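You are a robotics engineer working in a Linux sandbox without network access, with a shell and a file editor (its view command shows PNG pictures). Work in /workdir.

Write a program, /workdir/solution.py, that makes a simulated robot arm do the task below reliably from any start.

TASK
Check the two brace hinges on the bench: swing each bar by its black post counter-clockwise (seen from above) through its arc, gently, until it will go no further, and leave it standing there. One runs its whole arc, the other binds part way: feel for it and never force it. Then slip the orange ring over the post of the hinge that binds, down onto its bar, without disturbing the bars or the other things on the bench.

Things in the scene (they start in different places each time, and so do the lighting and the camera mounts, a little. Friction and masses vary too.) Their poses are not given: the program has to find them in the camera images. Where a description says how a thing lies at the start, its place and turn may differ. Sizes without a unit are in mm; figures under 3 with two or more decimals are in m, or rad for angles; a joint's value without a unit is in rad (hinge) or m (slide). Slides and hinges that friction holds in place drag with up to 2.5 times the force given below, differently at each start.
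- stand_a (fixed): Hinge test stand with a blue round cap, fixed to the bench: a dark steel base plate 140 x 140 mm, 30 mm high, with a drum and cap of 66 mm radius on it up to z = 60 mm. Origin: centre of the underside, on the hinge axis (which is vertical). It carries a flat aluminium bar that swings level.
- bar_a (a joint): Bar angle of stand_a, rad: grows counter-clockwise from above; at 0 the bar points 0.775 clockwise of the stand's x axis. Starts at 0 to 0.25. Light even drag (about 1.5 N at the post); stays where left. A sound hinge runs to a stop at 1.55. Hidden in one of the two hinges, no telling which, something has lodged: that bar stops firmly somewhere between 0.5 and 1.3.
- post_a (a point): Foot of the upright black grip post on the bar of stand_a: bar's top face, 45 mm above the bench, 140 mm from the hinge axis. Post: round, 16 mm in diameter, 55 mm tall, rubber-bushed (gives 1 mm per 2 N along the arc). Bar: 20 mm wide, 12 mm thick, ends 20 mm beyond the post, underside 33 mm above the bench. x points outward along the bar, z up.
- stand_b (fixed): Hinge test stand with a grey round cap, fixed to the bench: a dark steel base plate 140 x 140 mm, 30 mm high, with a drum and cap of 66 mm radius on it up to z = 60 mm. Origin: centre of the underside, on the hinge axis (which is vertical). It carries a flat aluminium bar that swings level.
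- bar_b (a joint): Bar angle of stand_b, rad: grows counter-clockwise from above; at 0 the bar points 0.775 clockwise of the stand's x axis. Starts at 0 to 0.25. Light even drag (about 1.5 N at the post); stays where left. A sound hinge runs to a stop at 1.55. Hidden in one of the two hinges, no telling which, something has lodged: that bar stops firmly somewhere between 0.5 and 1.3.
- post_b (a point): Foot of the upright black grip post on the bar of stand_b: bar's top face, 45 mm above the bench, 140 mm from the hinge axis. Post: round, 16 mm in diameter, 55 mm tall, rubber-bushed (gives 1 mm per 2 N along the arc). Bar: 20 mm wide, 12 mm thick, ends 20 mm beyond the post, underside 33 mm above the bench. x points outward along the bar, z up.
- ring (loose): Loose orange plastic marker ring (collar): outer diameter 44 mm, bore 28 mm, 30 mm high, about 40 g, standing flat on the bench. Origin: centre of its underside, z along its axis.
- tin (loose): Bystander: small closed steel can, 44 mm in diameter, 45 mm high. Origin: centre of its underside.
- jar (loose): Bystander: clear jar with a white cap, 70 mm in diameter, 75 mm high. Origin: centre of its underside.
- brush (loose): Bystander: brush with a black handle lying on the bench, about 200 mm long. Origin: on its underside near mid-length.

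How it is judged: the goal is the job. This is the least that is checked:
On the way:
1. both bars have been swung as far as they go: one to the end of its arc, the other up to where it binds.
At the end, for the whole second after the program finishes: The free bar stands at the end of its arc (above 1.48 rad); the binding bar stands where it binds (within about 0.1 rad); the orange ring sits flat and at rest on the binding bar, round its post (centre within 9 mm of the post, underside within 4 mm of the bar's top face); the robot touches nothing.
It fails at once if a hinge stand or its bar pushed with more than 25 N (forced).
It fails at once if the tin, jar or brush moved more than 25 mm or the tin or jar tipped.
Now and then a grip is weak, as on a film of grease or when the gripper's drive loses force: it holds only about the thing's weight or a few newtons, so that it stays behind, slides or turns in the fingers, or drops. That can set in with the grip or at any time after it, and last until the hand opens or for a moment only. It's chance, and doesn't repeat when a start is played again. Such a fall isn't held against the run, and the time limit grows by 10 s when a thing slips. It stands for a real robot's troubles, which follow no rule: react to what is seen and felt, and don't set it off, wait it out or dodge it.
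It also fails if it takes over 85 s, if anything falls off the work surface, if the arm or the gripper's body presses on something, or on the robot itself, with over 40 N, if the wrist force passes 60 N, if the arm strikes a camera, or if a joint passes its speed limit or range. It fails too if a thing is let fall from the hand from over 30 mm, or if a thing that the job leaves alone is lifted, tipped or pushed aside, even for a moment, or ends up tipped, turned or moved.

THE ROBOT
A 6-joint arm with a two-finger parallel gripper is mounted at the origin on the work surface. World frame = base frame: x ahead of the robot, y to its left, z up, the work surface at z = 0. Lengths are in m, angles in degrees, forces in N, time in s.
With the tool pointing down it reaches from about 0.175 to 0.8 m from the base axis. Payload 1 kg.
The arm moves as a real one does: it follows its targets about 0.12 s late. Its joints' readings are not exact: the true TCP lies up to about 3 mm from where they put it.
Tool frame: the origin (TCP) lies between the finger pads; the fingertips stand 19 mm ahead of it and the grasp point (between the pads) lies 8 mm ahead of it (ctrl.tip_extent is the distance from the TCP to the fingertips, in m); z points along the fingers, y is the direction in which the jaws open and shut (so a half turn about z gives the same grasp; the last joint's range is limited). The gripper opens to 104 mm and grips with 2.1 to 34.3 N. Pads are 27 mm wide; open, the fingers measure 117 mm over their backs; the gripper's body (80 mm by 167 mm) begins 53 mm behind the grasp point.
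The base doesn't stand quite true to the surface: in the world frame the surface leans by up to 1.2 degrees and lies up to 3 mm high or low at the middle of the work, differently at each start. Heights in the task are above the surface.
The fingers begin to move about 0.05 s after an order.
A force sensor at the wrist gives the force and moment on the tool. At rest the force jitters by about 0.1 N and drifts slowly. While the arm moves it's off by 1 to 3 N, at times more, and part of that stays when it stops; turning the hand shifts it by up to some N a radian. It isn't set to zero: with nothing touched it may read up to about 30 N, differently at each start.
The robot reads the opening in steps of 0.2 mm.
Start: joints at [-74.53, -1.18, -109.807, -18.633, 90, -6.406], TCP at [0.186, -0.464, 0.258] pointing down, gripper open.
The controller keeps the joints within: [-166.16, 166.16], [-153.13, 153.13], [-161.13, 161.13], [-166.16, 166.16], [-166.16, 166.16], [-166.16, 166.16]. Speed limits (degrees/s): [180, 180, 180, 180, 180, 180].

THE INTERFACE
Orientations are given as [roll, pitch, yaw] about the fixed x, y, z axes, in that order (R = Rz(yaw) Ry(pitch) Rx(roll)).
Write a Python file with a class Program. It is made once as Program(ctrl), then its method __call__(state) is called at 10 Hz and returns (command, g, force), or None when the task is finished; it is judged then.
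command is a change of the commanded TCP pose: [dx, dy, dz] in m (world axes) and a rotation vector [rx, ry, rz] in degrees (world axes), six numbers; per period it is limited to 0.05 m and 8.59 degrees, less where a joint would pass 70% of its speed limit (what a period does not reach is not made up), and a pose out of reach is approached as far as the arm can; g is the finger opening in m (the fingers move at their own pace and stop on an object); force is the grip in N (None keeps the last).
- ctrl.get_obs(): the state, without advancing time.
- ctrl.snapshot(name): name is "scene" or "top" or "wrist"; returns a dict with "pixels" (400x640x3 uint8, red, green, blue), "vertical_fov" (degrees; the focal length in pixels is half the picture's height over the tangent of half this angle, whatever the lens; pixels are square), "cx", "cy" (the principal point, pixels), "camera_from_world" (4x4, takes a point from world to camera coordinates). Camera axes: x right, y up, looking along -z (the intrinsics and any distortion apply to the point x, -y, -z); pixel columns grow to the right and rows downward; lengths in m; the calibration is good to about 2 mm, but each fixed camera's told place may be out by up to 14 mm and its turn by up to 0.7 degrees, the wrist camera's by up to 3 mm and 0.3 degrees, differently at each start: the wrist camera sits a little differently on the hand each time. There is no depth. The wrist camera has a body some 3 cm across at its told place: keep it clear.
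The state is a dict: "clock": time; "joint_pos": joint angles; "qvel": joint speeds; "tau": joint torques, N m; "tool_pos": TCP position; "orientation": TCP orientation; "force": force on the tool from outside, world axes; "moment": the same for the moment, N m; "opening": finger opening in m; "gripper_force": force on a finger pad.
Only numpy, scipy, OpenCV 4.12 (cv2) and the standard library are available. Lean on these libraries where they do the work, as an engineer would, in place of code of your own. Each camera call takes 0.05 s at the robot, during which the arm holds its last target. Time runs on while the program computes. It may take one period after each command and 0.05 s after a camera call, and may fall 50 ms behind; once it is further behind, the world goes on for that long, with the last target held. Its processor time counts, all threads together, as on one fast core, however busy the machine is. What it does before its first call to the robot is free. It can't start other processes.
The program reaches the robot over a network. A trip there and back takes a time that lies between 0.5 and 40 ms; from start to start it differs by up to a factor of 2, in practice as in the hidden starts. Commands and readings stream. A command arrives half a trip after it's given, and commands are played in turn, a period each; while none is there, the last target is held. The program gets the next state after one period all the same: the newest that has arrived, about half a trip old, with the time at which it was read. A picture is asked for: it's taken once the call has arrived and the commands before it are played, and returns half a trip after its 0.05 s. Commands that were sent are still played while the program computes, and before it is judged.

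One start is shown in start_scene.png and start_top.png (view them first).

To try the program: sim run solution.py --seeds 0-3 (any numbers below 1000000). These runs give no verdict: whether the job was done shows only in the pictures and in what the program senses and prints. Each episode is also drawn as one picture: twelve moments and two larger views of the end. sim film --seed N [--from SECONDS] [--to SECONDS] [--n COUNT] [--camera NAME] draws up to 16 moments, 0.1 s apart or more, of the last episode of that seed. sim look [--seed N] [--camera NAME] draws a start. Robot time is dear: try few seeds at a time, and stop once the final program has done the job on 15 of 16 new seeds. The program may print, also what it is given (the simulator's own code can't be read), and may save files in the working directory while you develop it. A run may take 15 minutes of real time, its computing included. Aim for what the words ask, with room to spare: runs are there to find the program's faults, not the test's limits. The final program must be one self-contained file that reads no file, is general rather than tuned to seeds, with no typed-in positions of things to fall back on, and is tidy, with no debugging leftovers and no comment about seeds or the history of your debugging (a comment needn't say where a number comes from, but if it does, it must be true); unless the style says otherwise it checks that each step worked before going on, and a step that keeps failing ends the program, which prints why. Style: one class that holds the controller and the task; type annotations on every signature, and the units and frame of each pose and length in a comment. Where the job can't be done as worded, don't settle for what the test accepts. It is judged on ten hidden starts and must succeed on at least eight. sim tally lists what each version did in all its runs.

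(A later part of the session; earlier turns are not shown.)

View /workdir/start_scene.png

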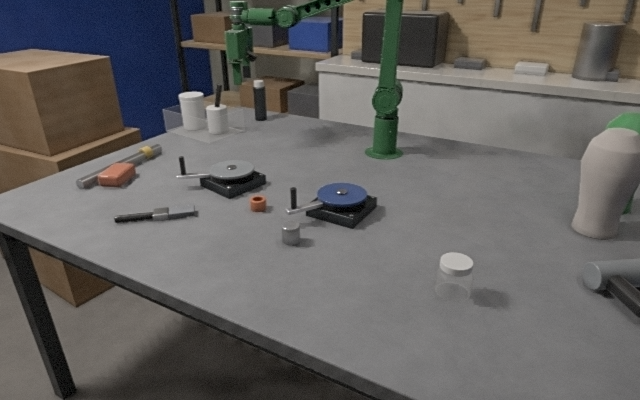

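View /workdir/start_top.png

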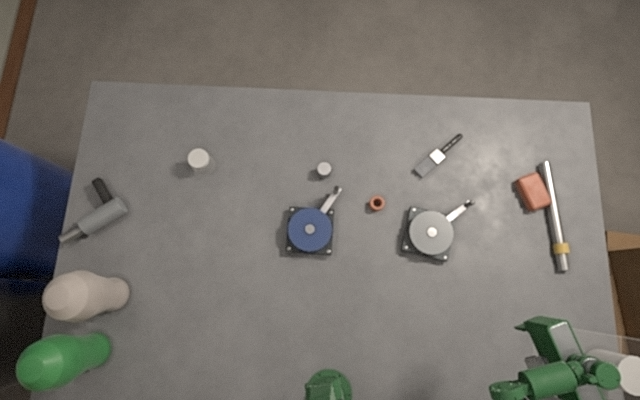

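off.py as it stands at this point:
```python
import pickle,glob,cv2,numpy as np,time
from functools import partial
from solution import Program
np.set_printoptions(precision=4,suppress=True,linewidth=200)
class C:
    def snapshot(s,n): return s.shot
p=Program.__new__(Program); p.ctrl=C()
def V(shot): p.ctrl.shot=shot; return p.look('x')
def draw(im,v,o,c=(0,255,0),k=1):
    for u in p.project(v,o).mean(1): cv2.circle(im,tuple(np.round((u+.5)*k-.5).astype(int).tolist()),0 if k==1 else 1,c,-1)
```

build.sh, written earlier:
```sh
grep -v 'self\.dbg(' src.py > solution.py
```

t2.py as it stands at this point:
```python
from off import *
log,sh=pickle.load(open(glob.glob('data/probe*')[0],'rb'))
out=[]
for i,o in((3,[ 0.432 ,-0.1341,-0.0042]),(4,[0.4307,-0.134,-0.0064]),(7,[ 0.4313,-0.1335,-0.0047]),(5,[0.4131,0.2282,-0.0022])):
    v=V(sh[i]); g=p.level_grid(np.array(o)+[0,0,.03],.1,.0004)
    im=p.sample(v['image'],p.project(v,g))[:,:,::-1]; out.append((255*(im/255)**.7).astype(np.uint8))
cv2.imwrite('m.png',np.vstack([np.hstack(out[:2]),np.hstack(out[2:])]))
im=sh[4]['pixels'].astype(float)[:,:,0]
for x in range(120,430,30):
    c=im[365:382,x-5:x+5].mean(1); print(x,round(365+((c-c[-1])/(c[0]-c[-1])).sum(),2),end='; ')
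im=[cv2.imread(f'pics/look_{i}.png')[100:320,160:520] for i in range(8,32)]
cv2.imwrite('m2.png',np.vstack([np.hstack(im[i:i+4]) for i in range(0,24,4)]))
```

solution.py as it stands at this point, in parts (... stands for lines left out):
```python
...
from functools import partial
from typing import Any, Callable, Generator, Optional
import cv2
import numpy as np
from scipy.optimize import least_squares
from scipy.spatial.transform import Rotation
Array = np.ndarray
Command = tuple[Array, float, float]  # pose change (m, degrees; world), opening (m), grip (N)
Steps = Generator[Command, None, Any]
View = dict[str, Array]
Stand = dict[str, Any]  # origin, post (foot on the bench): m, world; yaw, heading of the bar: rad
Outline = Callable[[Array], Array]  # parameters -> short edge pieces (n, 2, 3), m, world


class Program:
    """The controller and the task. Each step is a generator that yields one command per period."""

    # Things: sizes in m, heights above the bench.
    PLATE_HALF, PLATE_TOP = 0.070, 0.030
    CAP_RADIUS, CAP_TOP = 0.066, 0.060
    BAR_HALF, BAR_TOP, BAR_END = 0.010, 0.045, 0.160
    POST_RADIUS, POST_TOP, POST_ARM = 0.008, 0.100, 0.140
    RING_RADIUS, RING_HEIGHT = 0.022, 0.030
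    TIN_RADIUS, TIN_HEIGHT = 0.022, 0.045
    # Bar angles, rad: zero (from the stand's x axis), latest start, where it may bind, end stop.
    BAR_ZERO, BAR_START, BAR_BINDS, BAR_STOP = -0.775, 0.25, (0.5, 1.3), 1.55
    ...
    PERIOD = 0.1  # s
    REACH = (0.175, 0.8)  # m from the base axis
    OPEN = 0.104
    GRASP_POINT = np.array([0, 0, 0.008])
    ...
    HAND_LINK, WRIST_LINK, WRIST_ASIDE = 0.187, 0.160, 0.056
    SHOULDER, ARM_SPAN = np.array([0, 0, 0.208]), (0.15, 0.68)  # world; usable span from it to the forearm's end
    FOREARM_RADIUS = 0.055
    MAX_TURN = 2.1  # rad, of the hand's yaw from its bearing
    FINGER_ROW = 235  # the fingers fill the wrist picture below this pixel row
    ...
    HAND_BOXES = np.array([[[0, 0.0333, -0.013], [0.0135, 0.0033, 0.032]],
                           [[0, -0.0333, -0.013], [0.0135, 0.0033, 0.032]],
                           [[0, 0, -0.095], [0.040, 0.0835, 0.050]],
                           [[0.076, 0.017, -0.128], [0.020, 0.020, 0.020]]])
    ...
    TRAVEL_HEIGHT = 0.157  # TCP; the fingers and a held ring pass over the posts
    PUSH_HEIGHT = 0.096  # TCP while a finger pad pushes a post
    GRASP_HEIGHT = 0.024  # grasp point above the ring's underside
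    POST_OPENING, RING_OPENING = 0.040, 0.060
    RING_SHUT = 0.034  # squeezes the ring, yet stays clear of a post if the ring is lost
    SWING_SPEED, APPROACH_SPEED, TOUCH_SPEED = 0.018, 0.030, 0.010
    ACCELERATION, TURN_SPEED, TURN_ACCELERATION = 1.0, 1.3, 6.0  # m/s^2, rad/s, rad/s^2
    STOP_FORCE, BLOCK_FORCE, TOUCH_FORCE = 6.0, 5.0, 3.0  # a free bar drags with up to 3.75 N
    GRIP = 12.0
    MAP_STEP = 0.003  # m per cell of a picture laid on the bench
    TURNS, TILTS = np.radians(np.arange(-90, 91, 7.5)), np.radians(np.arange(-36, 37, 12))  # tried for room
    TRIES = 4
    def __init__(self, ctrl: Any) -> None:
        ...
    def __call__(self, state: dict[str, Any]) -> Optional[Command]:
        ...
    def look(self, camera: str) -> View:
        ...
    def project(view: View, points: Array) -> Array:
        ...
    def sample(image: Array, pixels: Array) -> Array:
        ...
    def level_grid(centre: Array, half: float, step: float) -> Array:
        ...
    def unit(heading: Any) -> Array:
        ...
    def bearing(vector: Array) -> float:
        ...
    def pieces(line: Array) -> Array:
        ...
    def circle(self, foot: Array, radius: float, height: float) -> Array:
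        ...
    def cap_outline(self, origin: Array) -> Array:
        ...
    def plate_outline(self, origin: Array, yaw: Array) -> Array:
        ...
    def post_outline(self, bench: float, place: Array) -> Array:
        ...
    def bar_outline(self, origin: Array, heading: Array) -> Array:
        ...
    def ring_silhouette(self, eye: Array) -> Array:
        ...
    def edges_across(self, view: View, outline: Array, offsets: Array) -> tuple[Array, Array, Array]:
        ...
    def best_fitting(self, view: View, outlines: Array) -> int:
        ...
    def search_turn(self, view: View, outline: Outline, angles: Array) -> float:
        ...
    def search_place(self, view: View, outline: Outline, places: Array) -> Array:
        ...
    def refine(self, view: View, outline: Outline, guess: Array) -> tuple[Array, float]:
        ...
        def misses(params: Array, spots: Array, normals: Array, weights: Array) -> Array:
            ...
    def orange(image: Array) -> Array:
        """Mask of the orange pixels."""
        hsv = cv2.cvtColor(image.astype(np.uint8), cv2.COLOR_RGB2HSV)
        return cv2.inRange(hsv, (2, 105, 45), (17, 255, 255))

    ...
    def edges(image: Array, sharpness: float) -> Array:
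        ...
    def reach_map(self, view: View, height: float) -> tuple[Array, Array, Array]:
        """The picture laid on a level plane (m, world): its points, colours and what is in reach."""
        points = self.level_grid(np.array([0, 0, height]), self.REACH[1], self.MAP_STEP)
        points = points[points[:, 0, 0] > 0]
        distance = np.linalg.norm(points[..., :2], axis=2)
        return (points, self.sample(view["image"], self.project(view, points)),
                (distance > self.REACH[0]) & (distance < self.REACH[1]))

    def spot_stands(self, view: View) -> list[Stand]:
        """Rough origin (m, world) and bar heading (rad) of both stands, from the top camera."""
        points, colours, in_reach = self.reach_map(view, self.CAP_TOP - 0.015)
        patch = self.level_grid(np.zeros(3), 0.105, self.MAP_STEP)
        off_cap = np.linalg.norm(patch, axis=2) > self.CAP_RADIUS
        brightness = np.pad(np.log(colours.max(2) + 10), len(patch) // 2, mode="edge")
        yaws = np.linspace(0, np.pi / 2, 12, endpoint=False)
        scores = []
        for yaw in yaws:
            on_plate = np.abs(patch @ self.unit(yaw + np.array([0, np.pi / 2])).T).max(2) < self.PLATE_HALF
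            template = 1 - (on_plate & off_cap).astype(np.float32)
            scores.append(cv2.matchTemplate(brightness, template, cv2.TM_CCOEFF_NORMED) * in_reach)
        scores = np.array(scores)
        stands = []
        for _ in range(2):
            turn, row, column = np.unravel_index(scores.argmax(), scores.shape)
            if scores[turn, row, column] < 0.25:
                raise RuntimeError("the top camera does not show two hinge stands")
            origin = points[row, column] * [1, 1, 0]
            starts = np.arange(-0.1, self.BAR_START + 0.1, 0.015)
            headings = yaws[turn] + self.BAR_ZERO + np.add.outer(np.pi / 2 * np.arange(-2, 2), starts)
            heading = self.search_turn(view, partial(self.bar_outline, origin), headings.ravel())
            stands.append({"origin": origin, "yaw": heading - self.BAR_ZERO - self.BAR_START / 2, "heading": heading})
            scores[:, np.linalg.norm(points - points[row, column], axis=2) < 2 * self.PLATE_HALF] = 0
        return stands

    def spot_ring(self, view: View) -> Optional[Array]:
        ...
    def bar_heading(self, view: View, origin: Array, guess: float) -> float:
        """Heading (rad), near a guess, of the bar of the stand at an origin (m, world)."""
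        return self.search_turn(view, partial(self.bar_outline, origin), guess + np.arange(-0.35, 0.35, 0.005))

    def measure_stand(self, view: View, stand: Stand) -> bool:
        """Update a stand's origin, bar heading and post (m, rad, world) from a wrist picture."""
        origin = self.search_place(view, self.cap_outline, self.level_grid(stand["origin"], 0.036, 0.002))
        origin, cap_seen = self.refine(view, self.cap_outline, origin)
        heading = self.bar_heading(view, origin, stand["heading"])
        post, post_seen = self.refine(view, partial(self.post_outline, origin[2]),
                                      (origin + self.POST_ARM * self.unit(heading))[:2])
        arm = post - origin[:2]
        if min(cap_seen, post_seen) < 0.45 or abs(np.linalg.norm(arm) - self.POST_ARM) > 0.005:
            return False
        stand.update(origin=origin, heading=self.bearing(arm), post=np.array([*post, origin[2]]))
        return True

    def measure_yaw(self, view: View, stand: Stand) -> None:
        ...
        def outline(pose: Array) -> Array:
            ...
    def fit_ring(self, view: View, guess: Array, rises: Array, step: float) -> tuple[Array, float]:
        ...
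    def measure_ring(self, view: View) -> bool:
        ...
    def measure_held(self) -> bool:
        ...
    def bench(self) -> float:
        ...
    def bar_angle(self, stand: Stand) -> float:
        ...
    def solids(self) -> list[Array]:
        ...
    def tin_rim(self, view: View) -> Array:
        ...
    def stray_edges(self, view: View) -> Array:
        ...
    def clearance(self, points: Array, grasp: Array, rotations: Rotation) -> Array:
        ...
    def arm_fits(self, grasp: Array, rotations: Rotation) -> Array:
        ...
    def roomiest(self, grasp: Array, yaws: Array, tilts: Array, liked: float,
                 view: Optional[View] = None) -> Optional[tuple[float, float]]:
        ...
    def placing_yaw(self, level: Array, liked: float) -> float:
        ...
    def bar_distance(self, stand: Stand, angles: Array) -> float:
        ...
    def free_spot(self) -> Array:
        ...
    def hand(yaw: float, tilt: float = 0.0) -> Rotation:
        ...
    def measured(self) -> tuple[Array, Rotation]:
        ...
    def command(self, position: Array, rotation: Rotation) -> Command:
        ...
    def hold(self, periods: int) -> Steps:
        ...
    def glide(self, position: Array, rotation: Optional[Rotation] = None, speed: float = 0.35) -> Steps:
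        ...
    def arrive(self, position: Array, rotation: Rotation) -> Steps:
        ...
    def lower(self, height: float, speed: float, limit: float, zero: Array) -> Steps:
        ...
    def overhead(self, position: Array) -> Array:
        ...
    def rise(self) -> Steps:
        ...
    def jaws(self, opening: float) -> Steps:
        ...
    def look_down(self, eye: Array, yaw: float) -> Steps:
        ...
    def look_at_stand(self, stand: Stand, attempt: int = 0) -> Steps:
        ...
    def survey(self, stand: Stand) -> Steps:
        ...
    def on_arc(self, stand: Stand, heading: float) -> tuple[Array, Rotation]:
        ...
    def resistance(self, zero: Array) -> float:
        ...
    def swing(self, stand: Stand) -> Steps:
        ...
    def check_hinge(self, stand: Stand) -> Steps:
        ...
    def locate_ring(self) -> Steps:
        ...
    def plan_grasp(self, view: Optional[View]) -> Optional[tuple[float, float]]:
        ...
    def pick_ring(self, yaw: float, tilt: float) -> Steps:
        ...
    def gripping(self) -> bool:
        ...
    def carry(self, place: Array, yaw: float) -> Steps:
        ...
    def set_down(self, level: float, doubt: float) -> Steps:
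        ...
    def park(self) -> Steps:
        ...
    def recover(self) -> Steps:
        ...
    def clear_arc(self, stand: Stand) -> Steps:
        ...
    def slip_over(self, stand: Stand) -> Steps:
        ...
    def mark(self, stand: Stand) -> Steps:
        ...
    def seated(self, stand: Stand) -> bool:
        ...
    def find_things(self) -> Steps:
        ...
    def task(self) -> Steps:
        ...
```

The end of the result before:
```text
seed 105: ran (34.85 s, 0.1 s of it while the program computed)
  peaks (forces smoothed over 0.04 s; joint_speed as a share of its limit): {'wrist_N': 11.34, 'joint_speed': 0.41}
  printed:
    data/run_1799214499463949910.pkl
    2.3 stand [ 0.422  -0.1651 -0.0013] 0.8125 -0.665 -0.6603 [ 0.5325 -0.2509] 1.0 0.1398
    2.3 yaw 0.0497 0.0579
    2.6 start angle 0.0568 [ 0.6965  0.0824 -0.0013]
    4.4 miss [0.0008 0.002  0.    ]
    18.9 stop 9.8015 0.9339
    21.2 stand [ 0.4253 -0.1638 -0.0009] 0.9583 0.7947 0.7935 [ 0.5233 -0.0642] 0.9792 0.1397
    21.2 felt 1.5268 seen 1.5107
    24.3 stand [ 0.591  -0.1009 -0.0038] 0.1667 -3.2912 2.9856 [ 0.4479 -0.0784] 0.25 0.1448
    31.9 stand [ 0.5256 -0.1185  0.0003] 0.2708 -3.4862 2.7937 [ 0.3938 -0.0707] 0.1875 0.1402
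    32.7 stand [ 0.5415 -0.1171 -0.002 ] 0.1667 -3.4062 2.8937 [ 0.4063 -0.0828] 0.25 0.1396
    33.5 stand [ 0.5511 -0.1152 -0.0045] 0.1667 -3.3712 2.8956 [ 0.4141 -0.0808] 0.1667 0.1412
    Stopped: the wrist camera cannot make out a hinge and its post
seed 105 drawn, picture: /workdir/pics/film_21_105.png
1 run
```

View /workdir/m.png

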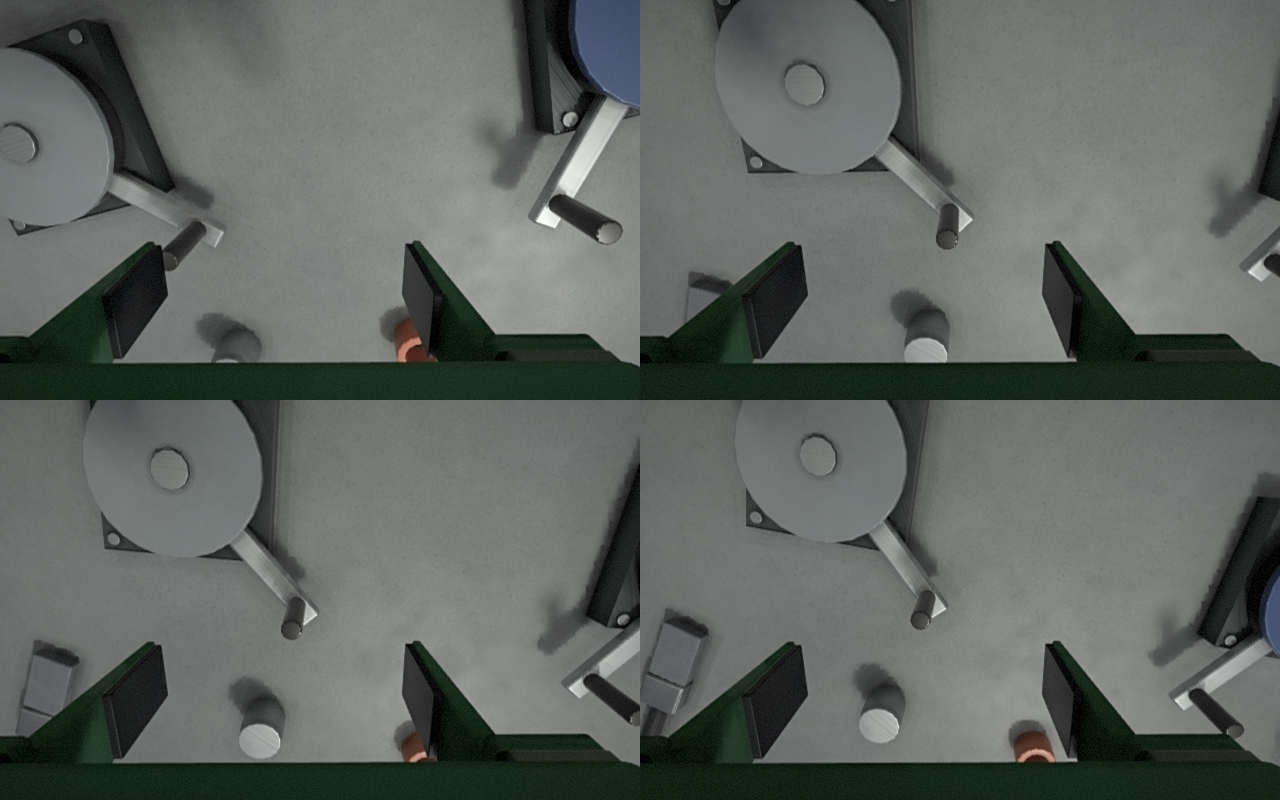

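```bash
cd /workdir; for s in $(seq 30 69); do sim look --seed $s --camera top; done | tail -1; cat > t13.py <<'E'
from off import *
log,sh,tr=pickle.load(open(sorted(glob.glob('data/run*'))[-1],'rb'))
cv2.imwrite('m.png',cv2.resize(sh[0]['pixels'][:,:,::-1],None,fx=2,fy=2))
pickle.dump(sh[0],open('data/top105.pkl','wb'))
E
python3 t13.py
```

View /workdir/m.png

```text
picture: /workdir/pics/look_71.png
```

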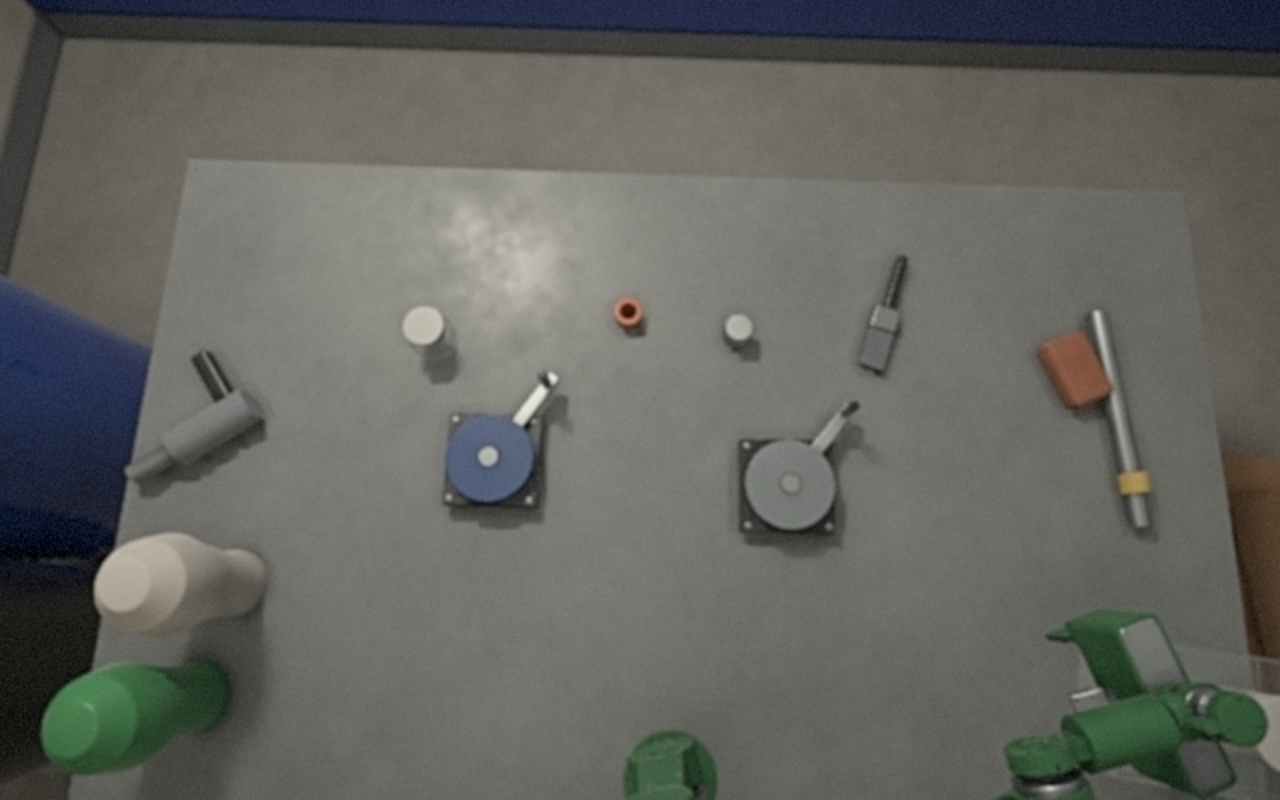

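```bash
cd /workdir; cat > t14.py <<'E'
from off import *
log,sh=pickle.load(open(glob.glob('data/probe*')[0],'rb'))
shots=[pickle.load(open('data/top105.pkl','rb'))]+[pickle.load(open(f,'rb'))[1][0] for f in sorted(glob.glob('data/run*'))[:5]]
for i in [*range(1,7),*range(8,72)]:
    s=dict(sh[0]); s['pixels']=cv2.imread(f'pics/look_{i}.png')[:,:,::-1].copy(); shots.append(s)
print([round(s['vertical_fov'],1) for s in shots[:7]])
def maps(v):
    points,col,inr=p.reach_map(v,.06)
    patch=p.level_grid(np.zeros(3),.105,.003); rad=np.linalg.norm(patch,axis=2)
    br=np.pad(np.log(col.max(2)+10),35,mode='edge'); sc=[]
    for yaw in np.linspace(0,np.pi/2,12,endpoint=False):
        on=np.abs(patch@p.unit(yaw+np.array([0,np.pi/2])).T).max(2)<.07
        sc.append(cv2.matchTemplate(br,1-(on&(rad>.066)).astype(np.float32),cv2.TM_CCOEFF_NORMED))
    g=cv2.Sobel(col,-1,0,1)+1j*cv2.Sobel(col,-1,1,0)
    f=(g**2).sum(2)/((abs(g)**2).sum(2)+30**2)
    d=np.exp(2j*np.arctan2(patch[...,1],patch[...,0])); out=[]
    for r in(.066,.015):
        k=np.exp(-((rad-r)/.003)**2); k=k/k.sum()*d
        out.append(cv2.filter2D(f.real.astype(np.float32),-1,k.real)+cv2.filter2D(f.imag.astype(np.float32),-1,k.imag))
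    return points,inr,np.max(sc,0),*out
res={}
for s in shots:
    pts,inr,a,b,c=maps(V(s))
    for n,m in dict(plate=a,cap=b,caphub=b+c,capplate=a+b,all=a+b+.5*c,all1=a+b+c).items():
        m=m*inr; t=[]
        for _ in range(3):
            i=np.unravel_index(m.argmax(),m.shape); t.append(m[i]); m[np.linalg.norm(pts-pts[i],axis=2)<.14]=0
        res.setdefault(n,[]).append(t)
for n,t in res.items():
    t=np.array(t); print(n,'second',np.sort(t[:,1])[:4],'third',np.sort(t[:,2])[-3:],'margin',np.sort(t[:,1]-t[:,2])[:4],'105',t[0])
E
python3 t14.py
```

```text
[55.6, 55.6, 55.6, 55.6, 55.6, 55.6, 55.6]
plate second [0.3417 0.3477 0.3568 0.3611] third [0.3776 0.381  0.3811] margin [0.0015 0.0102 0.0115 0.0164] 105 [0.584  0.3993 0.381 ]
cap second [0.584  0.6604 0.6631 0.6669] third [0.7241 0.7251 0.7516] margin [0.0089 0.0102 0.0119 0.0141] 105 [0.8428 0.7187 0.3917]
caphub second [1.1037 1.1733 1.1905 1.2245] third [1.0231 1.0426 1.1575] margin [0.0611 0.1509 0.1517 0.2752] 105 [1.6552 1.4128 0.9247]
capplate second [0.9698 1.0013 1.0038 1.0233] third [0.894  0.8996 0.9695] margin [0.2312 0.2482 0.2522 0.2703] 105 [1.4269 1.0561 0.5287]
all second [1.3501 1.3826 1.3865 1.4115] third [1.0127 1.0161 1.0794] margin [0.3665 0.4678 0.4874 0.5717] 105 [1.7119 1.5164 0.5708]
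all1 second [1.646  1.6609 1.6625 1.7266] third [1.1382 1.1893 1.2485] margin [0.4567 0.5583 0.5629 0.6007] 105 [1.9969 1.9767 0.8669]
```

```bash
cd /workdir; python3 - <<'E'
s=open('src.py').read()
def rep(a,b):
    global s
    assert a in s,a; s=s.replace(a,b)
rep("    def spot_stands",'''    def roundness(self, colours: Array, radius: float) -> Array:
        """Per cell of a map, how fully (up to 1) its edges follow a circle of a radius (m) round it."""
        slope = cv2.Sobel(colours, -1, 0, 1) + 1j * cv2.Sobel(colours, -1, 1, 0)
        direction = np.sum(slope ** 2, 2) / (np.sum(np.abs(slope) ** 2, 2) + 30 ** 2)  # any sign or contrast
        patch = self.level_grid(np.zeros(3), radius + 3 * self.MAP_STEP, self.MAP_STEP)
        band = np.exp(-((np.linalg.norm(patch, axis=2) - radius) / self.MAP_STEP) ** 2)
        kernel = band / band.sum() * np.exp(2j * np.arctan2(patch[..., 1], patch[..., 0]))
        return sum(cv2.filter2D(part(direction).astype(np.float32), -1, part(kernel)) for part in (np.real, np.imag))

    def spot_stands''')
rep("self.reach_map(view, self.CAP_TOP - 0.015)","self.reach_map(view, self.CAP_TOP)")
rep('''cv2.TM_CCOEFF_NORMED) * in_reach)
        scores = np.array(scores)
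''','''cv2.TM_CCOEFF_NORMED))
        # A stand shows as the dark corners of its plate, the rim of its cap and the hub in the middle.
        circles = self.roundness(colours, self.CAP_RADIUS) + self.roundness(colours, self.HUB_RADIUS)
        scores = (np.array(scores) + circles) * in_reach
''')
rep("scores[turn, row, column] < 0.25","scores[turn, row, column] < 1.2")
rep("CAP_RADIUS, CAP_TOP = 0.066, 0.060","CAP_RADIUS, HUB_RADIUS, CAP_TOP = 0.066, 0.015, 0.060")
open('src.py','w').write(s)
E
sh build.sh; cat > t15.py <<'E'
exec(open('t14.py').read().split('def maps')[0])
H=[];out=[]
for s in shots:
    v=V(s); st=p.spot_stands(v); H+=[a['heading'] for a in st]; assert p.spot_ring(v) is not None
    im=s['pixels'][:,:,::-1].copy()
    for a in st:
        draw(im,v,p.bar_outline(a['origin'],[a['heading']])[::4]); u=p.project(v,a['origin']+[.04,-.03,.06]).astype(int); out.append(cv2.resize(im[u[1]-42:u[1]+42,u[0]-42:u[0]+42],(110,110)))
print(np.sort(H))
out+=[out[0]*0]*(-len(out)%14)
cv2.imwrite('m.png',np.vstack([np.hstack(out[i:i+14]) for i in range(0,len(out),14)]))
E
python3 t15.py
```

View /workdir/m.png

```text
[55.6, 55.6, 55.6, 55.6, 55.6, 55.6, 55.6]
Traceback (most recent call last):
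  File "/workdir/t15.py", line 4, in <module>
    v=V(s); st=p.spot_stands(v); H+=[a['heading'] for a in st]; assert p.spot_ring(v) is not None
                                                                       ^^^^^^^^^^^^^^^^^^^^^^^^^^
AssertionError
```

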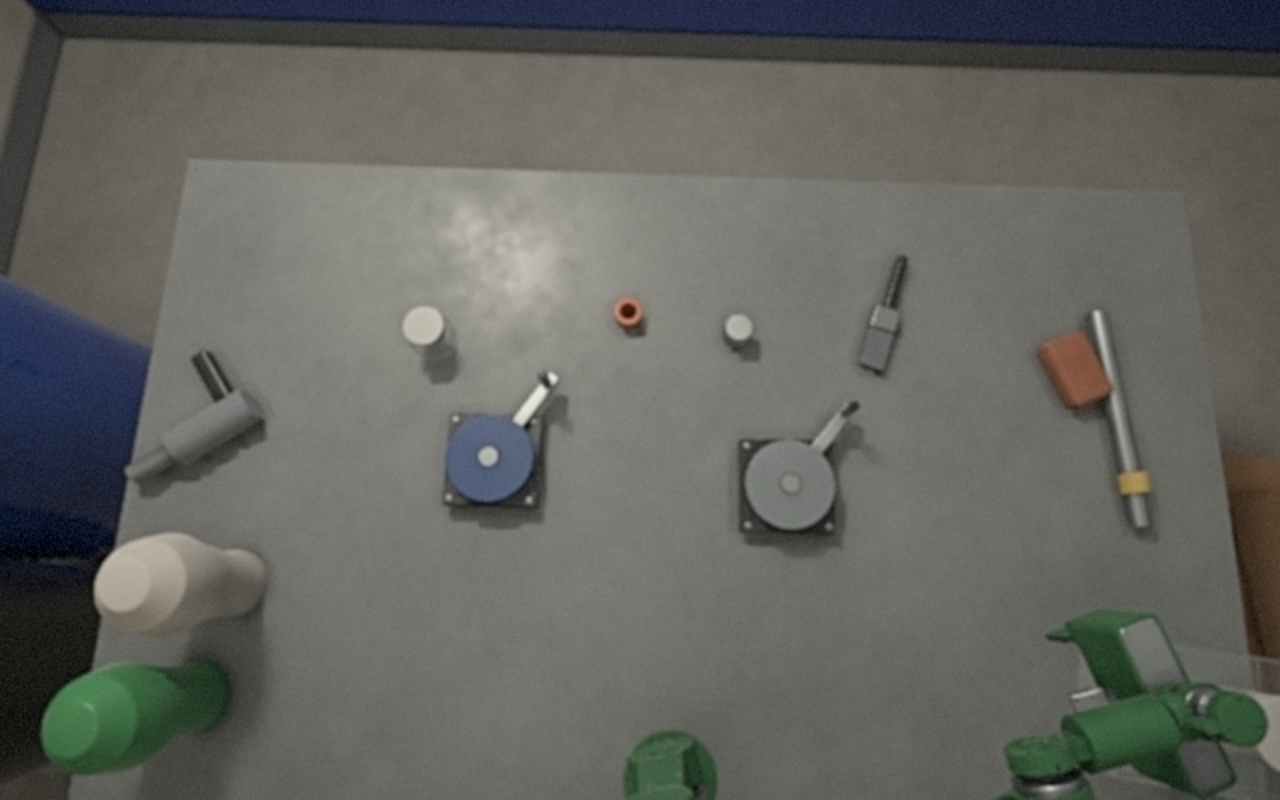

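```bash
cd /workdir; sed -i 's/; assert p.spot_ring(v) is not None/; r=p.spot_ring(v)\n    if r is None: print("no ring",len(H)\/\/2); cv2.imwrite("m2.png",np.hstack([s["pixels"][:,:,::-1],cv2.merge([p.orange(v["image"])]*3)]))\n    else:\n        pts,col,_=p.reach_map(v,.03); N.append(((p.orange(col)>0)\&(np.linalg.norm((pts-r)[...,:2],axis=2)<.03)).sum()); Rr.append(np.linalg.norm(r))/; s/^H=\[\];/N=[];Rr=[];H=[];/; s/^print(np.sort(H))/print(np.sort(H),np.sort(N),np.sort(Rr))/' t15.py; python3 t15.py
```

View /workdir/m.png

View /workdir/m2.png

```text
[55.6, 55.6, 55.6, 55.6, 55.6, 55.6, 55.6]
no ring 48
[-1.1027 -1.0618 -1.0536 -1.0318 -1.0086 -1.0086 -0.9827 -0.9827 -0.9677 -0.9636 -0.9418 -0.9377 -0.9227 -0.9227 -0.9227 -0.9159 -0.9118 -0.8927 -0.8927 -0.8927 -0.8818 -0.8818 -0.8777 -0.875
 -0.875  -0.8668 -0.8668 -0.8668 -0.8559 -0.8477 -0.8477 -0.8477 -0.845  -0.8368 -0.8327 -0.8327 -0.8327 -0.8327 -0.8327 -0.83   -0.8259 -0.8259 -0.8259 -0.8259 -0.8218 -0.8218 -0.8109 -0.8068
 -0.7959 -0.7918 -0.785  -0.7809 -0.7768 -0.7768 -0.7768 -0.77   -0.77   -0.7659 -0.7618 -0.7509 -0.7509 -0.7468 -0.74   -0.7318 -0.7318 -0.7209 -0.7168 -0.7168 -0.71   -0.7059 -0.7059 -0.7059
 -0.7059 -0.7059 -0.7018 -0.7018 -0.7018 -0.7018 -0.7018 -0.695  -0.6909 -0.6909 -0.6909 -0.6909 -0.68   -0.68   -0.6691 -0.665  -0.6609 -0.65   -0.65   -0.6459 -0.635  -0.62   -0.6159 -0.6132
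 -0.6132 -0.6132 -0.605  -0.6009 -0.6009 -0.5941 -0.59   -0.59   -0.5832 -0.575  -0.575  -0.5709 -0.5709 -0.5682 -0.56   -0.545  -0.545  -0.545  -0.5341 -0.5341 -0.53   -0.53   -0.53   -0.515
 -0.515  -0.515  -0.5041 -0.5    -0.5    -0.5    -0.485  -0.4823 -0.4741 -0.4741 -0.4741 -0.47   -0.4591 -0.4591 -0.455  -0.44   -0.44   -0.44   -0.44   -0.4291 -0.4291 -0.4291 -0.4141 -0.4141
 -0.3882 -0.3541 -0.3391 -0.3282 -0.3091 -0.2682  0.0863  0.3031] [ 53  58  60  62  62  63  67  67  68  72  72  75  79  81  83  83  86  88  94  94  96  97  97  98 103 103 104 104 106 108 109 111 113 114 115 115 117 118 118 118 118 118 119 119 120 122 122 125 126
 126 129 129 129 132 132 133 134 134 138 139 139 141 141 141 141 144 145 146 148 151 153 155 156 157 162] [0.5501 0.5509 0.5691 0.5731 0.5746 0.5774 0.5777 0.5797 0.5836 0.5836 0.585  0.5913 0.594  0.5951 0.5954 0.5963 0.6052 0.6083 0.6085 0.6096 0.6098 0.6131 0.6135 0.6166 0.625  0.6251 0.63   0.6323
 0.6332 0.6349 0.6355 0.6366 0.6369 0.6374 0.6374 0.6383 0.639  0.6394 0.642  0.6435 0.6445 0.6447 0.6449 0.6456 0.6467 0.6473 0.6475 0.6477 0.6493 0.6496 0.6507 0.6531 0.6535 0.6539 0.6566 0.6574
 0.6579 0.6609 0.6619 0.6648 0.6797 0.6864 0.6885 0.6942 0.6949 0.6997 0.7039 0.7096 0.7114 0.7124 0.7136 0.7147 0.7186 0.72   0.7332]
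```

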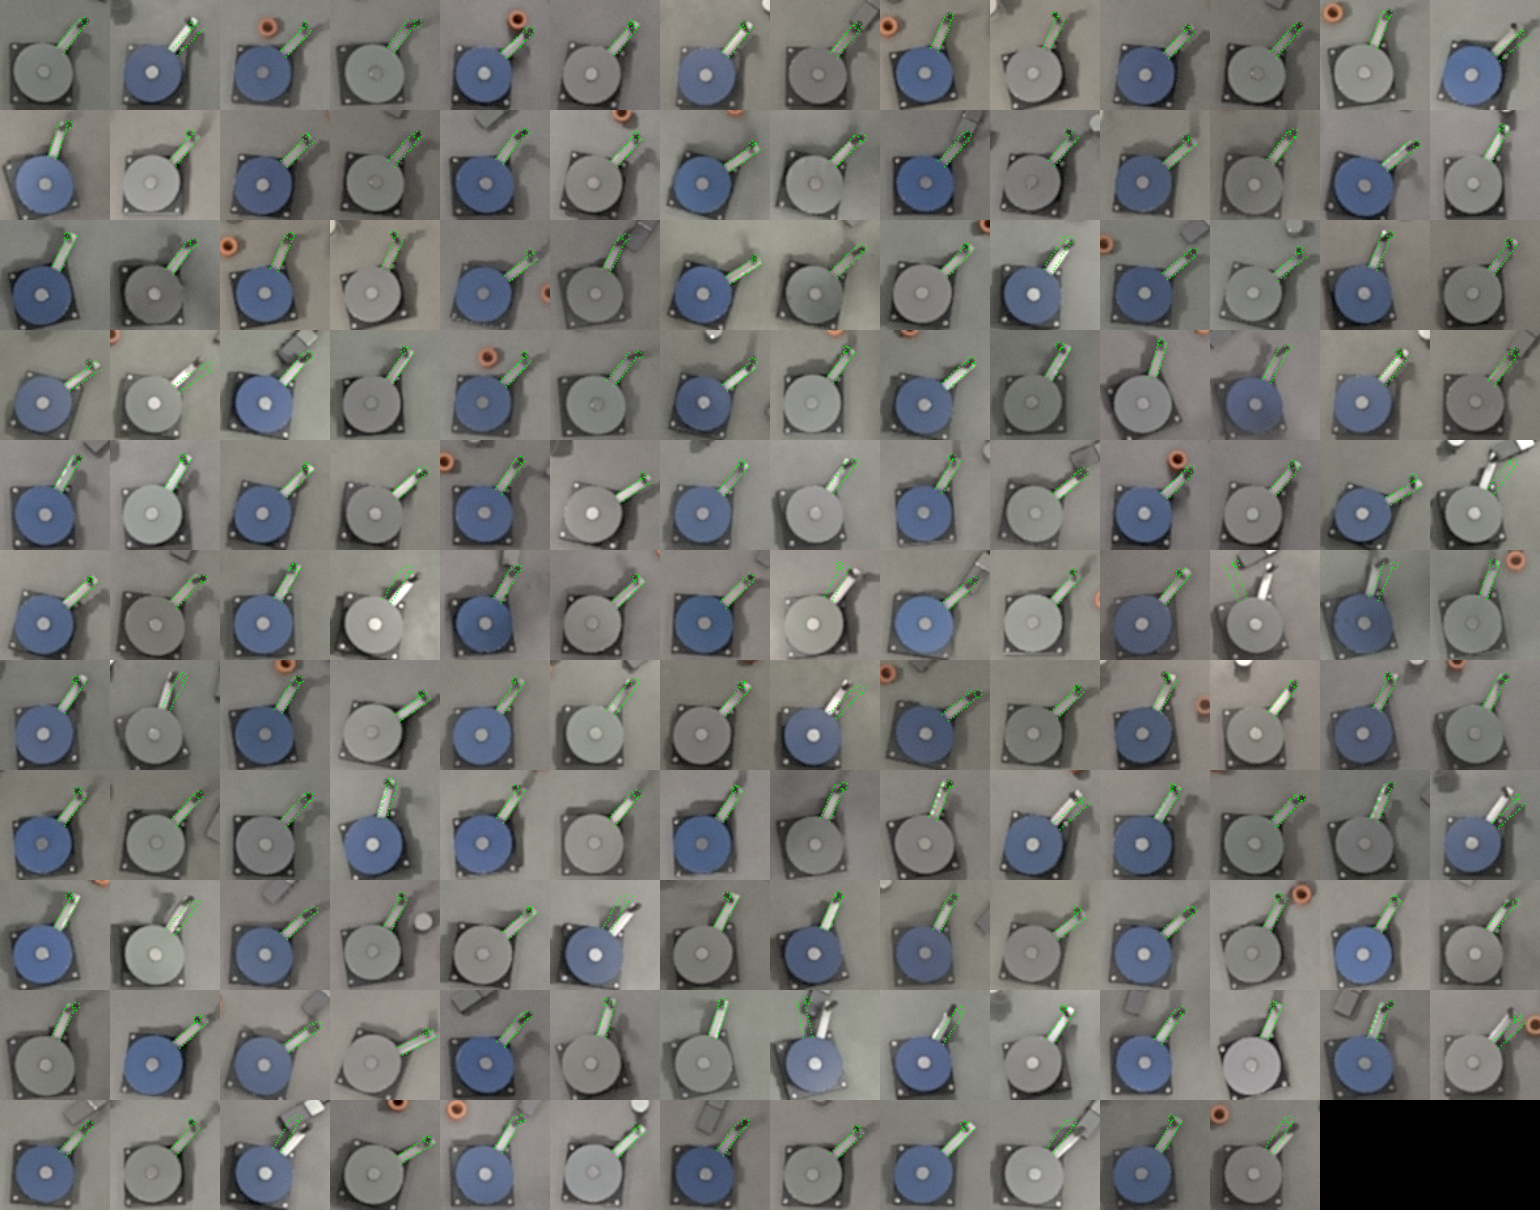

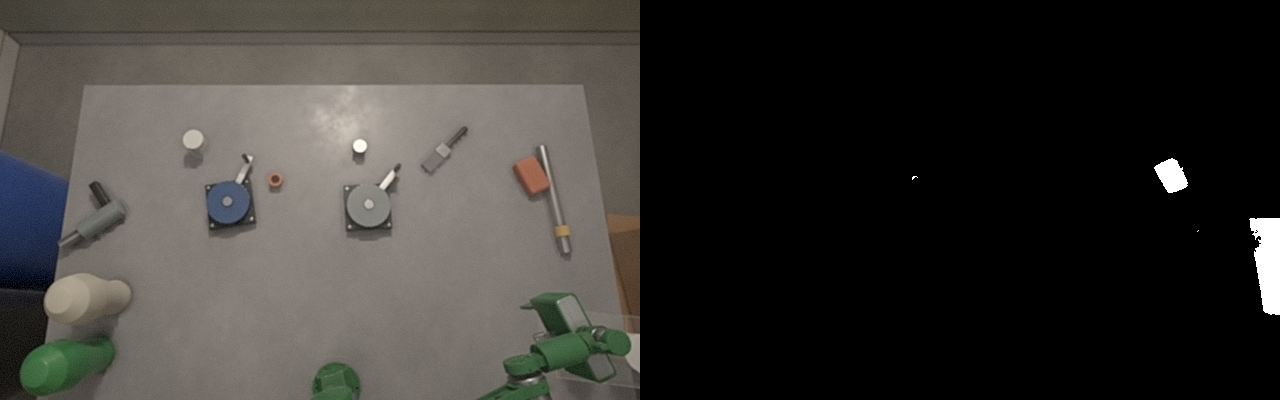

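```bash
cd /workdir; python3 - <<'E'
s=open('src.py').read()
def rep(a,b):
    global s
    assert a in s,a; s=s.replace(a,b)
rep("(2, 105, 45), (17, 255, 255)","(0, 68, 45), (19, 255, 255)")
a=s.index("            starts = np.arange(-0.1"); b=s.index("            stands.append(")
s=s[:a]+"            heading = self.spot_bar(view, origin)\n"+s[b:]
rep("    def spot_stands",'''    def spot_bar(self, view: View, origin: Array) -> float:
        """Rough heading (rad) of the bar of a stand at an origin (m, world): a stripe lighter than both sides."""
        headings = np.linspace(-np.pi, np.pi, 315)[:, None]
        radii = np.linspace(self.CAP_RADIUS + 0.006, self.POST_ARM - 0.01, 16)[:, None]
        middle = origin + [0, 0, self.BAR_TOP] + radii * self.unit(headings)
        left, stripe, right = (
            np.log(self.sample(view["image"], self.project(view, middle + aside * self.unit(headings + np.pi / 2)))
                   .mean(2) + 10) for aside in np.array([1.6, 0, -1.6]) * self.BAR_HALF)
        return float(headings[np.median(2 * stripe - left - right, 1).argmax(), 0])

    def spot_stands''')
rep("        yaws = np.linspace(0, np.pi / 2, 12, endpoint=False)\n        scores = []\n        for yaw in yaws:","        scores = []\n        for yaw in np.linspace(0, np.pi / 2, 12, endpoint=False):")
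rep("scores = (np.array(scores) + circles)","scores = (np.max(scores, 0) + circles)")
rep('''            turn, row, column = np.unravel_index(scores.argmax(), scores.shape)
            if scores[turn, row, column]''','''            best = np.unravel_index(scores.argmax(), scores.shape)
            if scores[best]''')
rep("points[row, column] * [1, 1, 0]","points[best] * [1, 1, 0]")
rep("scores[:, np.linalg.norm(points - points[row, column], axis=2)","scores[np.linalg.norm(points - points[best], axis=2)")
rep("guess + np.arange(-0.35, 0.35, 0.005)","guess + np.arange(-0.7, 0.7, 0.005)")
rep('''post=np.array([*post, origin[2]]))
        return True''','''post=np.array([*post, origin[2]]))
        return bool(np.linalg.norm(post - view["eye"][:2]) < 0.05)''')
rep('''(m, rad, world) from a wrist picture."""
        origin = self.search_place''','''(m, rad, world); True if seen well, from above."""
        origin = self.search_place''')
open('src.py','w').write(s)
E
sh build.sh; python3 t15.py; cat > t16.py <<'E'
from off import *
exec(open('src.py').read()); p=Program.__new__(Program); p.ctrl=C(); p.dbg=lambda *a:print('  ',*a)
import off; off.p=p
for f in sorted(glob.glob('data/run*')):
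    log,sh,tr=pickle.load(open(f,'rb')); print(f)
    for s in sh[2:]:
        if s['name']!='wrist' or s['st']['opening']<.09: continue
        v=V(s); p.stands=s['stands']
        if s['st']['tool_pos'][2]<.17 or s is sh[-1]: p.measure_ring(v)
        else:
            a=dict(min(p.stands,key=lambda a:np.linalg.norm(a['origin']-v['eye']))); a['heading']+=.5; p.measure_stand(v,a)
E
python3 t16.py
```

View /workdir/m.png

```text
[55.6, 55.6, 55.6, 55.6, 55.6, 55.6, 55.6]
[-1.1206 -1.0805 -1.0605 -1.0405 -1.0005 -1.0005 -0.9805 -0.9605 -0.9405 -0.9205 -0.9205 -0.9205 -0.9205 -0.9205 -0.9205 -0.9005 -0.9005 -0.9005 -0.8804 -0.8804 -0.8804 -0.8804 -0.8804 -0.8604
 -0.8604 -0.8604 -0.8604 -0.8404 -0.8404 -0.8404 -0.8404 -0.8404 -0.8404 -0.8404 -0.8404 -0.8204 -0.8204 -0.8204 -0.8204 -0.8204 -0.8204 -0.8204 -0.8004 -0.8004 -0.8004 -0.7804 -0.7804 -0.7804
 -0.7804 -0.7804 -0.7804 -0.7804 -0.7804 -0.7804 -0.7804 -0.7604 -0.7604 -0.7604 -0.7604 -0.7604 -0.7404 -0.7404 -0.7404 -0.7404 -0.7404 -0.7204 -0.7204 -0.7204 -0.7204 -0.7204 -0.7004 -0.7004
 -0.7004 -0.7004 -0.7004 -0.7004 -0.6803 -0.6803 -0.6803 -0.6803 -0.6803 -0.6803 -0.6603 -0.6603 -0.6603 -0.6403 -0.6403 -0.6403 -0.6403 -0.6403 -0.6403 -0.6403 -0.6403 -0.6403 -0.6403 -0.6203
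 -0.6203 -0.6203 -0.6003 -0.6003 -0.6003 -0.6003 -0.5803 -0.5803 -0.5803 -0.5803 -0.5603 -0.5603 -0.5403 -0.5403 -0.5403 -0.5203 -0.5203 -0.5203 -0.5203 -0.5203 -0.5203 -0.5203 -0.5203 -0.5003
 -0.5003 -0.5003 -0.5003 -0.5003 -0.5003 -0.5003 -0.4802 -0.4802 -0.4602 -0.4602 -0.4602 -0.4402 -0.4202 -0.4202 -0.4202 -0.4202 -0.4202 -0.4202 -0.4202 -0.4202 -0.4002 -0.4002 -0.3802 -0.3602
 -0.3602 -0.3602 -0.3402 -0.3402 -0.3402 -0.3202 -0.2601 -0.2401] [ 43  82 107 174 194 197 200 200 208 210 214 219 219 222 225 225 226 226 226 228 229 229 230 230 231 232 232 232 234 234 235 235 236 236 238 239 239 240 241 241 244 245 246 248 248 248 250 251 252
 252 253 253 254 254 255 257 257 257 257 259 260 262 262 263 263 264 264 268 268 270 270 274 277 280 281 290] [0.5696 0.5746 0.5749 0.5775 0.5785 0.5789 0.5845 0.5845 0.587  0.5913 0.5924 0.5925 0.594  0.5956 0.6046 0.6081 0.6106 0.6112 0.6143 0.6144 0.6183 0.6234 0.6271 0.6304 0.6317 0.6322 0.6332 0.6334
 0.6336 0.635  0.636  0.637  0.6373 0.6386 0.6401 0.6439 0.6444 0.6446 0.6457 0.6459 0.6459 0.6471 0.6475 0.6485 0.649  0.6491 0.6499 0.6517 0.6542 0.6548 0.6549 0.6578 0.6579 0.6594 0.6629 0.6632
 0.6659 0.6812 0.6845 0.6893 0.6897 0.6913 0.6932 0.7042 0.7051 0.708  0.7084 0.7088 0.7128 0.7147 0.7226 0.7265 0.7343 0.7542 0.7795 0.78  ]
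data/run_1799213902549406364.pkl
   stand [ 0.4248 -0.3217 -0.0101] 0.9791666666666666 -0.6699999999999998 -0.6809815789178711 [ 0.5345 -0.4106] 1.0 0.14116893102613912
   stand [ 0.4242 -0.3194 -0.0099] 0.9166666666666666 0.818304135367845 0.8224036317314216 [ 0.5186 -0.2177] 1.0 0.1387892622460376
   stand [ 0.5663  0.1447 -0.0046] 0.9166666666666666 -0.7358996938995747 -0.7477000321406376 [0.6707 0.0479] 1.0 0.1423162952260061
   ring [0.6878 0.1375 0.    ] [ 0.6868  0.1377 -0.0021] 0.9375
   stand [ 0.5661  0.1449 -0.0043] 0.9166666666666666 -0.19484288928870924 -0.19062446208515707 [0.7053 0.118 ] 1.0 0.14182517919418985
   ring [ 0.5893 -0.0649  0.    ] [ 0.5881 -0.0648 -0.0061] 1.0
   ring [0.7098 0.1169 0.    ] [0.7086 0.1155 0.0446] 1.0
data/run_1799213958368941429.pkl
   stand [ 0.4788 -0.0859 -0.0083] 0.9375 -0.8467993877991494 -0.8458509526645142 [ 0.5716 -0.1906] 0.9375 0.13987500363902414
   ring [ 0.618  -0.1758  0.    ] [ 0.6178 -0.1759 -0.0063] 1.0
   stand [ 0.4806 -0.0867 -0.0087] 0.8125 0.3027204759069151 0.29482914815985695 [ 0.6136 -0.0463] 1.0 0.13899765803937014
   stand [ 0.3714  0.1977 -0.0053] 0.9583333333333334 -0.7058996938995746 -0.711978761847758 [0.4767 0.1068] 1.0 0.13906665960962308
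   stand [ 0.3733  0.1982 -0.0067] 0.9583333333333334 0.6273069524396163 0.6233481877768488 [0.486  0.2792] 1.0 0.13881574152839282
   ring [ 0.558 -0.306  0.   ] [ 0.5569 -0.3053 -0.0096] 1.0
   ring [ 0.6173 -0.0459  0.    ] [ 0.6176 -0.0476  0.0407] 1.0
data/run_1799214016169037621.pkl
   stand [ 0.4809 -0.1314 -0.0011] 0.75 -0.8717993877991493 -0.8603589163557468 [ 0.5721 -0.2374] 0.875 0.13989636558390914
   stand [ 0.4818 -0.1298  0.0007] 0.7916666666666666 0.5767839407868711 0.5784988568495014 [ 0.599  -0.0533] 0.9166666666666666 0.1399587441389717
   stand [ 0.4944  0.2467 -0.0051] 0.8958333333333334 -0.8417993877991495 -0.8239097240368735 [0.5899 0.1435] 0.9583333333333334 0.14064285125558845
   stand [ 0.4948  0.247  -0.0047] 0.9375 -0.3253382954654439 -0.3172274745091813 [0.6286 0.2031] 0.9583333333333334 0.14088352332242368
   ring [0.7163 0.0466 0.    ] [ 0.7144  0.0466 -0.01  ] 1.0
   ring [0.633 0.204 0.   ] [0.6323 0.2029 0.0396] 1.0
data/run_1799214057432074075.pkl
   stand [ 0.5124 -0.1018 -0.0071] 0.9166666666666666 -0.4541003061004252 -0.4572463032130905 [ 0.6396 -0.1644] 1.0 0.14181056026261477
   ring [ 0.6424 -0.0261  0.    ] [ 0.6407 -0.0258 -0.0084] 1.0
   stand [ 0.5135 -0.1024 -0.0058] 0.9166666666666666 0.01561083963800347 0.024909770339200436 [ 0.6551 -0.0989] 0.9583333333333334 0.14158863593303816
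   stand [ 0.5268  0.2606 -0.0103] 0.8125 -0.42410030610042515 -0.4233884451056404 [0.6563 0.2023] 0.9375 0.14201455337762234
   stand [ 0.5294  0.2607 -0.0081] 0.8125 0.9701829834669088 0.9756375889383297 [0.6082 0.3772] 0.8958333333333334 0.1406479642173488
   ring [0.5028 0.0663 0.    ] [ 0.5012  0.0664 -0.008 ] 1.0
   ring [ 0.6608 -0.0974  0.    ] [ 0.6596 -0.0989  0.0394] 1.0
data/run_1799214165632369626.pkl
   stand [ 0.4472 -0.1866 -0.0106] 0.9791666666666666 -0.8367993877991494 -0.8376671548390618 [ 0.5411 -0.291 ] 1.0 0.14037838639503702
   ring [ 0.5749 -0.0084  0.    ] [ 0.5733 -0.0076 -0.0084] 1.0
   ring [ 0.663 -0.087  0.   ] [ 0.6657 -0.0857 -0.009 ] 0.3333333333333333
   lying [ 0.6605 -0.0866 -0.0106] (0.03819848969578743, 0.04628267511725426) 0.26060659123641655
data/run_1799214280060247591.pkl
   stand [ 0.4471 -0.1866 -0.0108] 1.0 -0.8367993877991494 -0.8373416389339796 [ 0.5411 -0.291 ] 0.9791666666666666 0.14049040370441385
   ring [ 0.5749 -0.0084  0.    ] [ 0.5732 -0.0076 -0.0085] 1.0
   ring [ 0.5925 -0.0285  0.    ] [ 0.595  -0.0257 -0.009 ] 0.375
   lying [ 0.5903 -0.0286 -0.0108] (0.03820586949586868, 0.046471066772937775) 0.6696403379287098
   ring [ 0.54   -0.2891  0.    ] [ 0.5391 -0.2901  0.0346] 1.0
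data/run_1799214499463949910.pkl
   stand [ 0.422  -0.1651 -0.0013] 0.8125 -0.6649999999999998 -0.6603416734586542 [ 0.5325 -0.2509] 1.0 0.13983362607540092
   stand [ 0.5534 -0.1374 -0.002 ] 0.20833333333333334 -2.3011944901923433 -2.3251740369014815 [ 0.4553 -0.2418] 0.16666666666666666 0.14327607289094213
   stand [ 0.591  -0.1009 -0.0038] 0.16666666666666666 -3.2911944901923444 2.9855882743609543 [ 0.4479 -0.0784] 0.25 0.14482997251125454
   stand [ 0.4223 -0.1596 -0.0019] 0.7708333333333334 0.7985277907653049 0.7817185344785983 [ 0.5226 -0.0601] 0.6666666666666666 0.1413348428080435
   stand [ 0.4221 -0.1597 -0.002 ] 0.7291666666666666 0.7985277907653049 0.7830946376229811 [ 0.5222 -0.0601] 0.6458333333333334 0.14116395961477538
   ring [0.6734 0.0846 0.    ] [ 0.7047  0.0967 -0.0429] 0.25
   lying [ 0.678   0.0856 -0.0011] (0.04583379253745079, 0.042592670768499374) 1.9215242227405673
```

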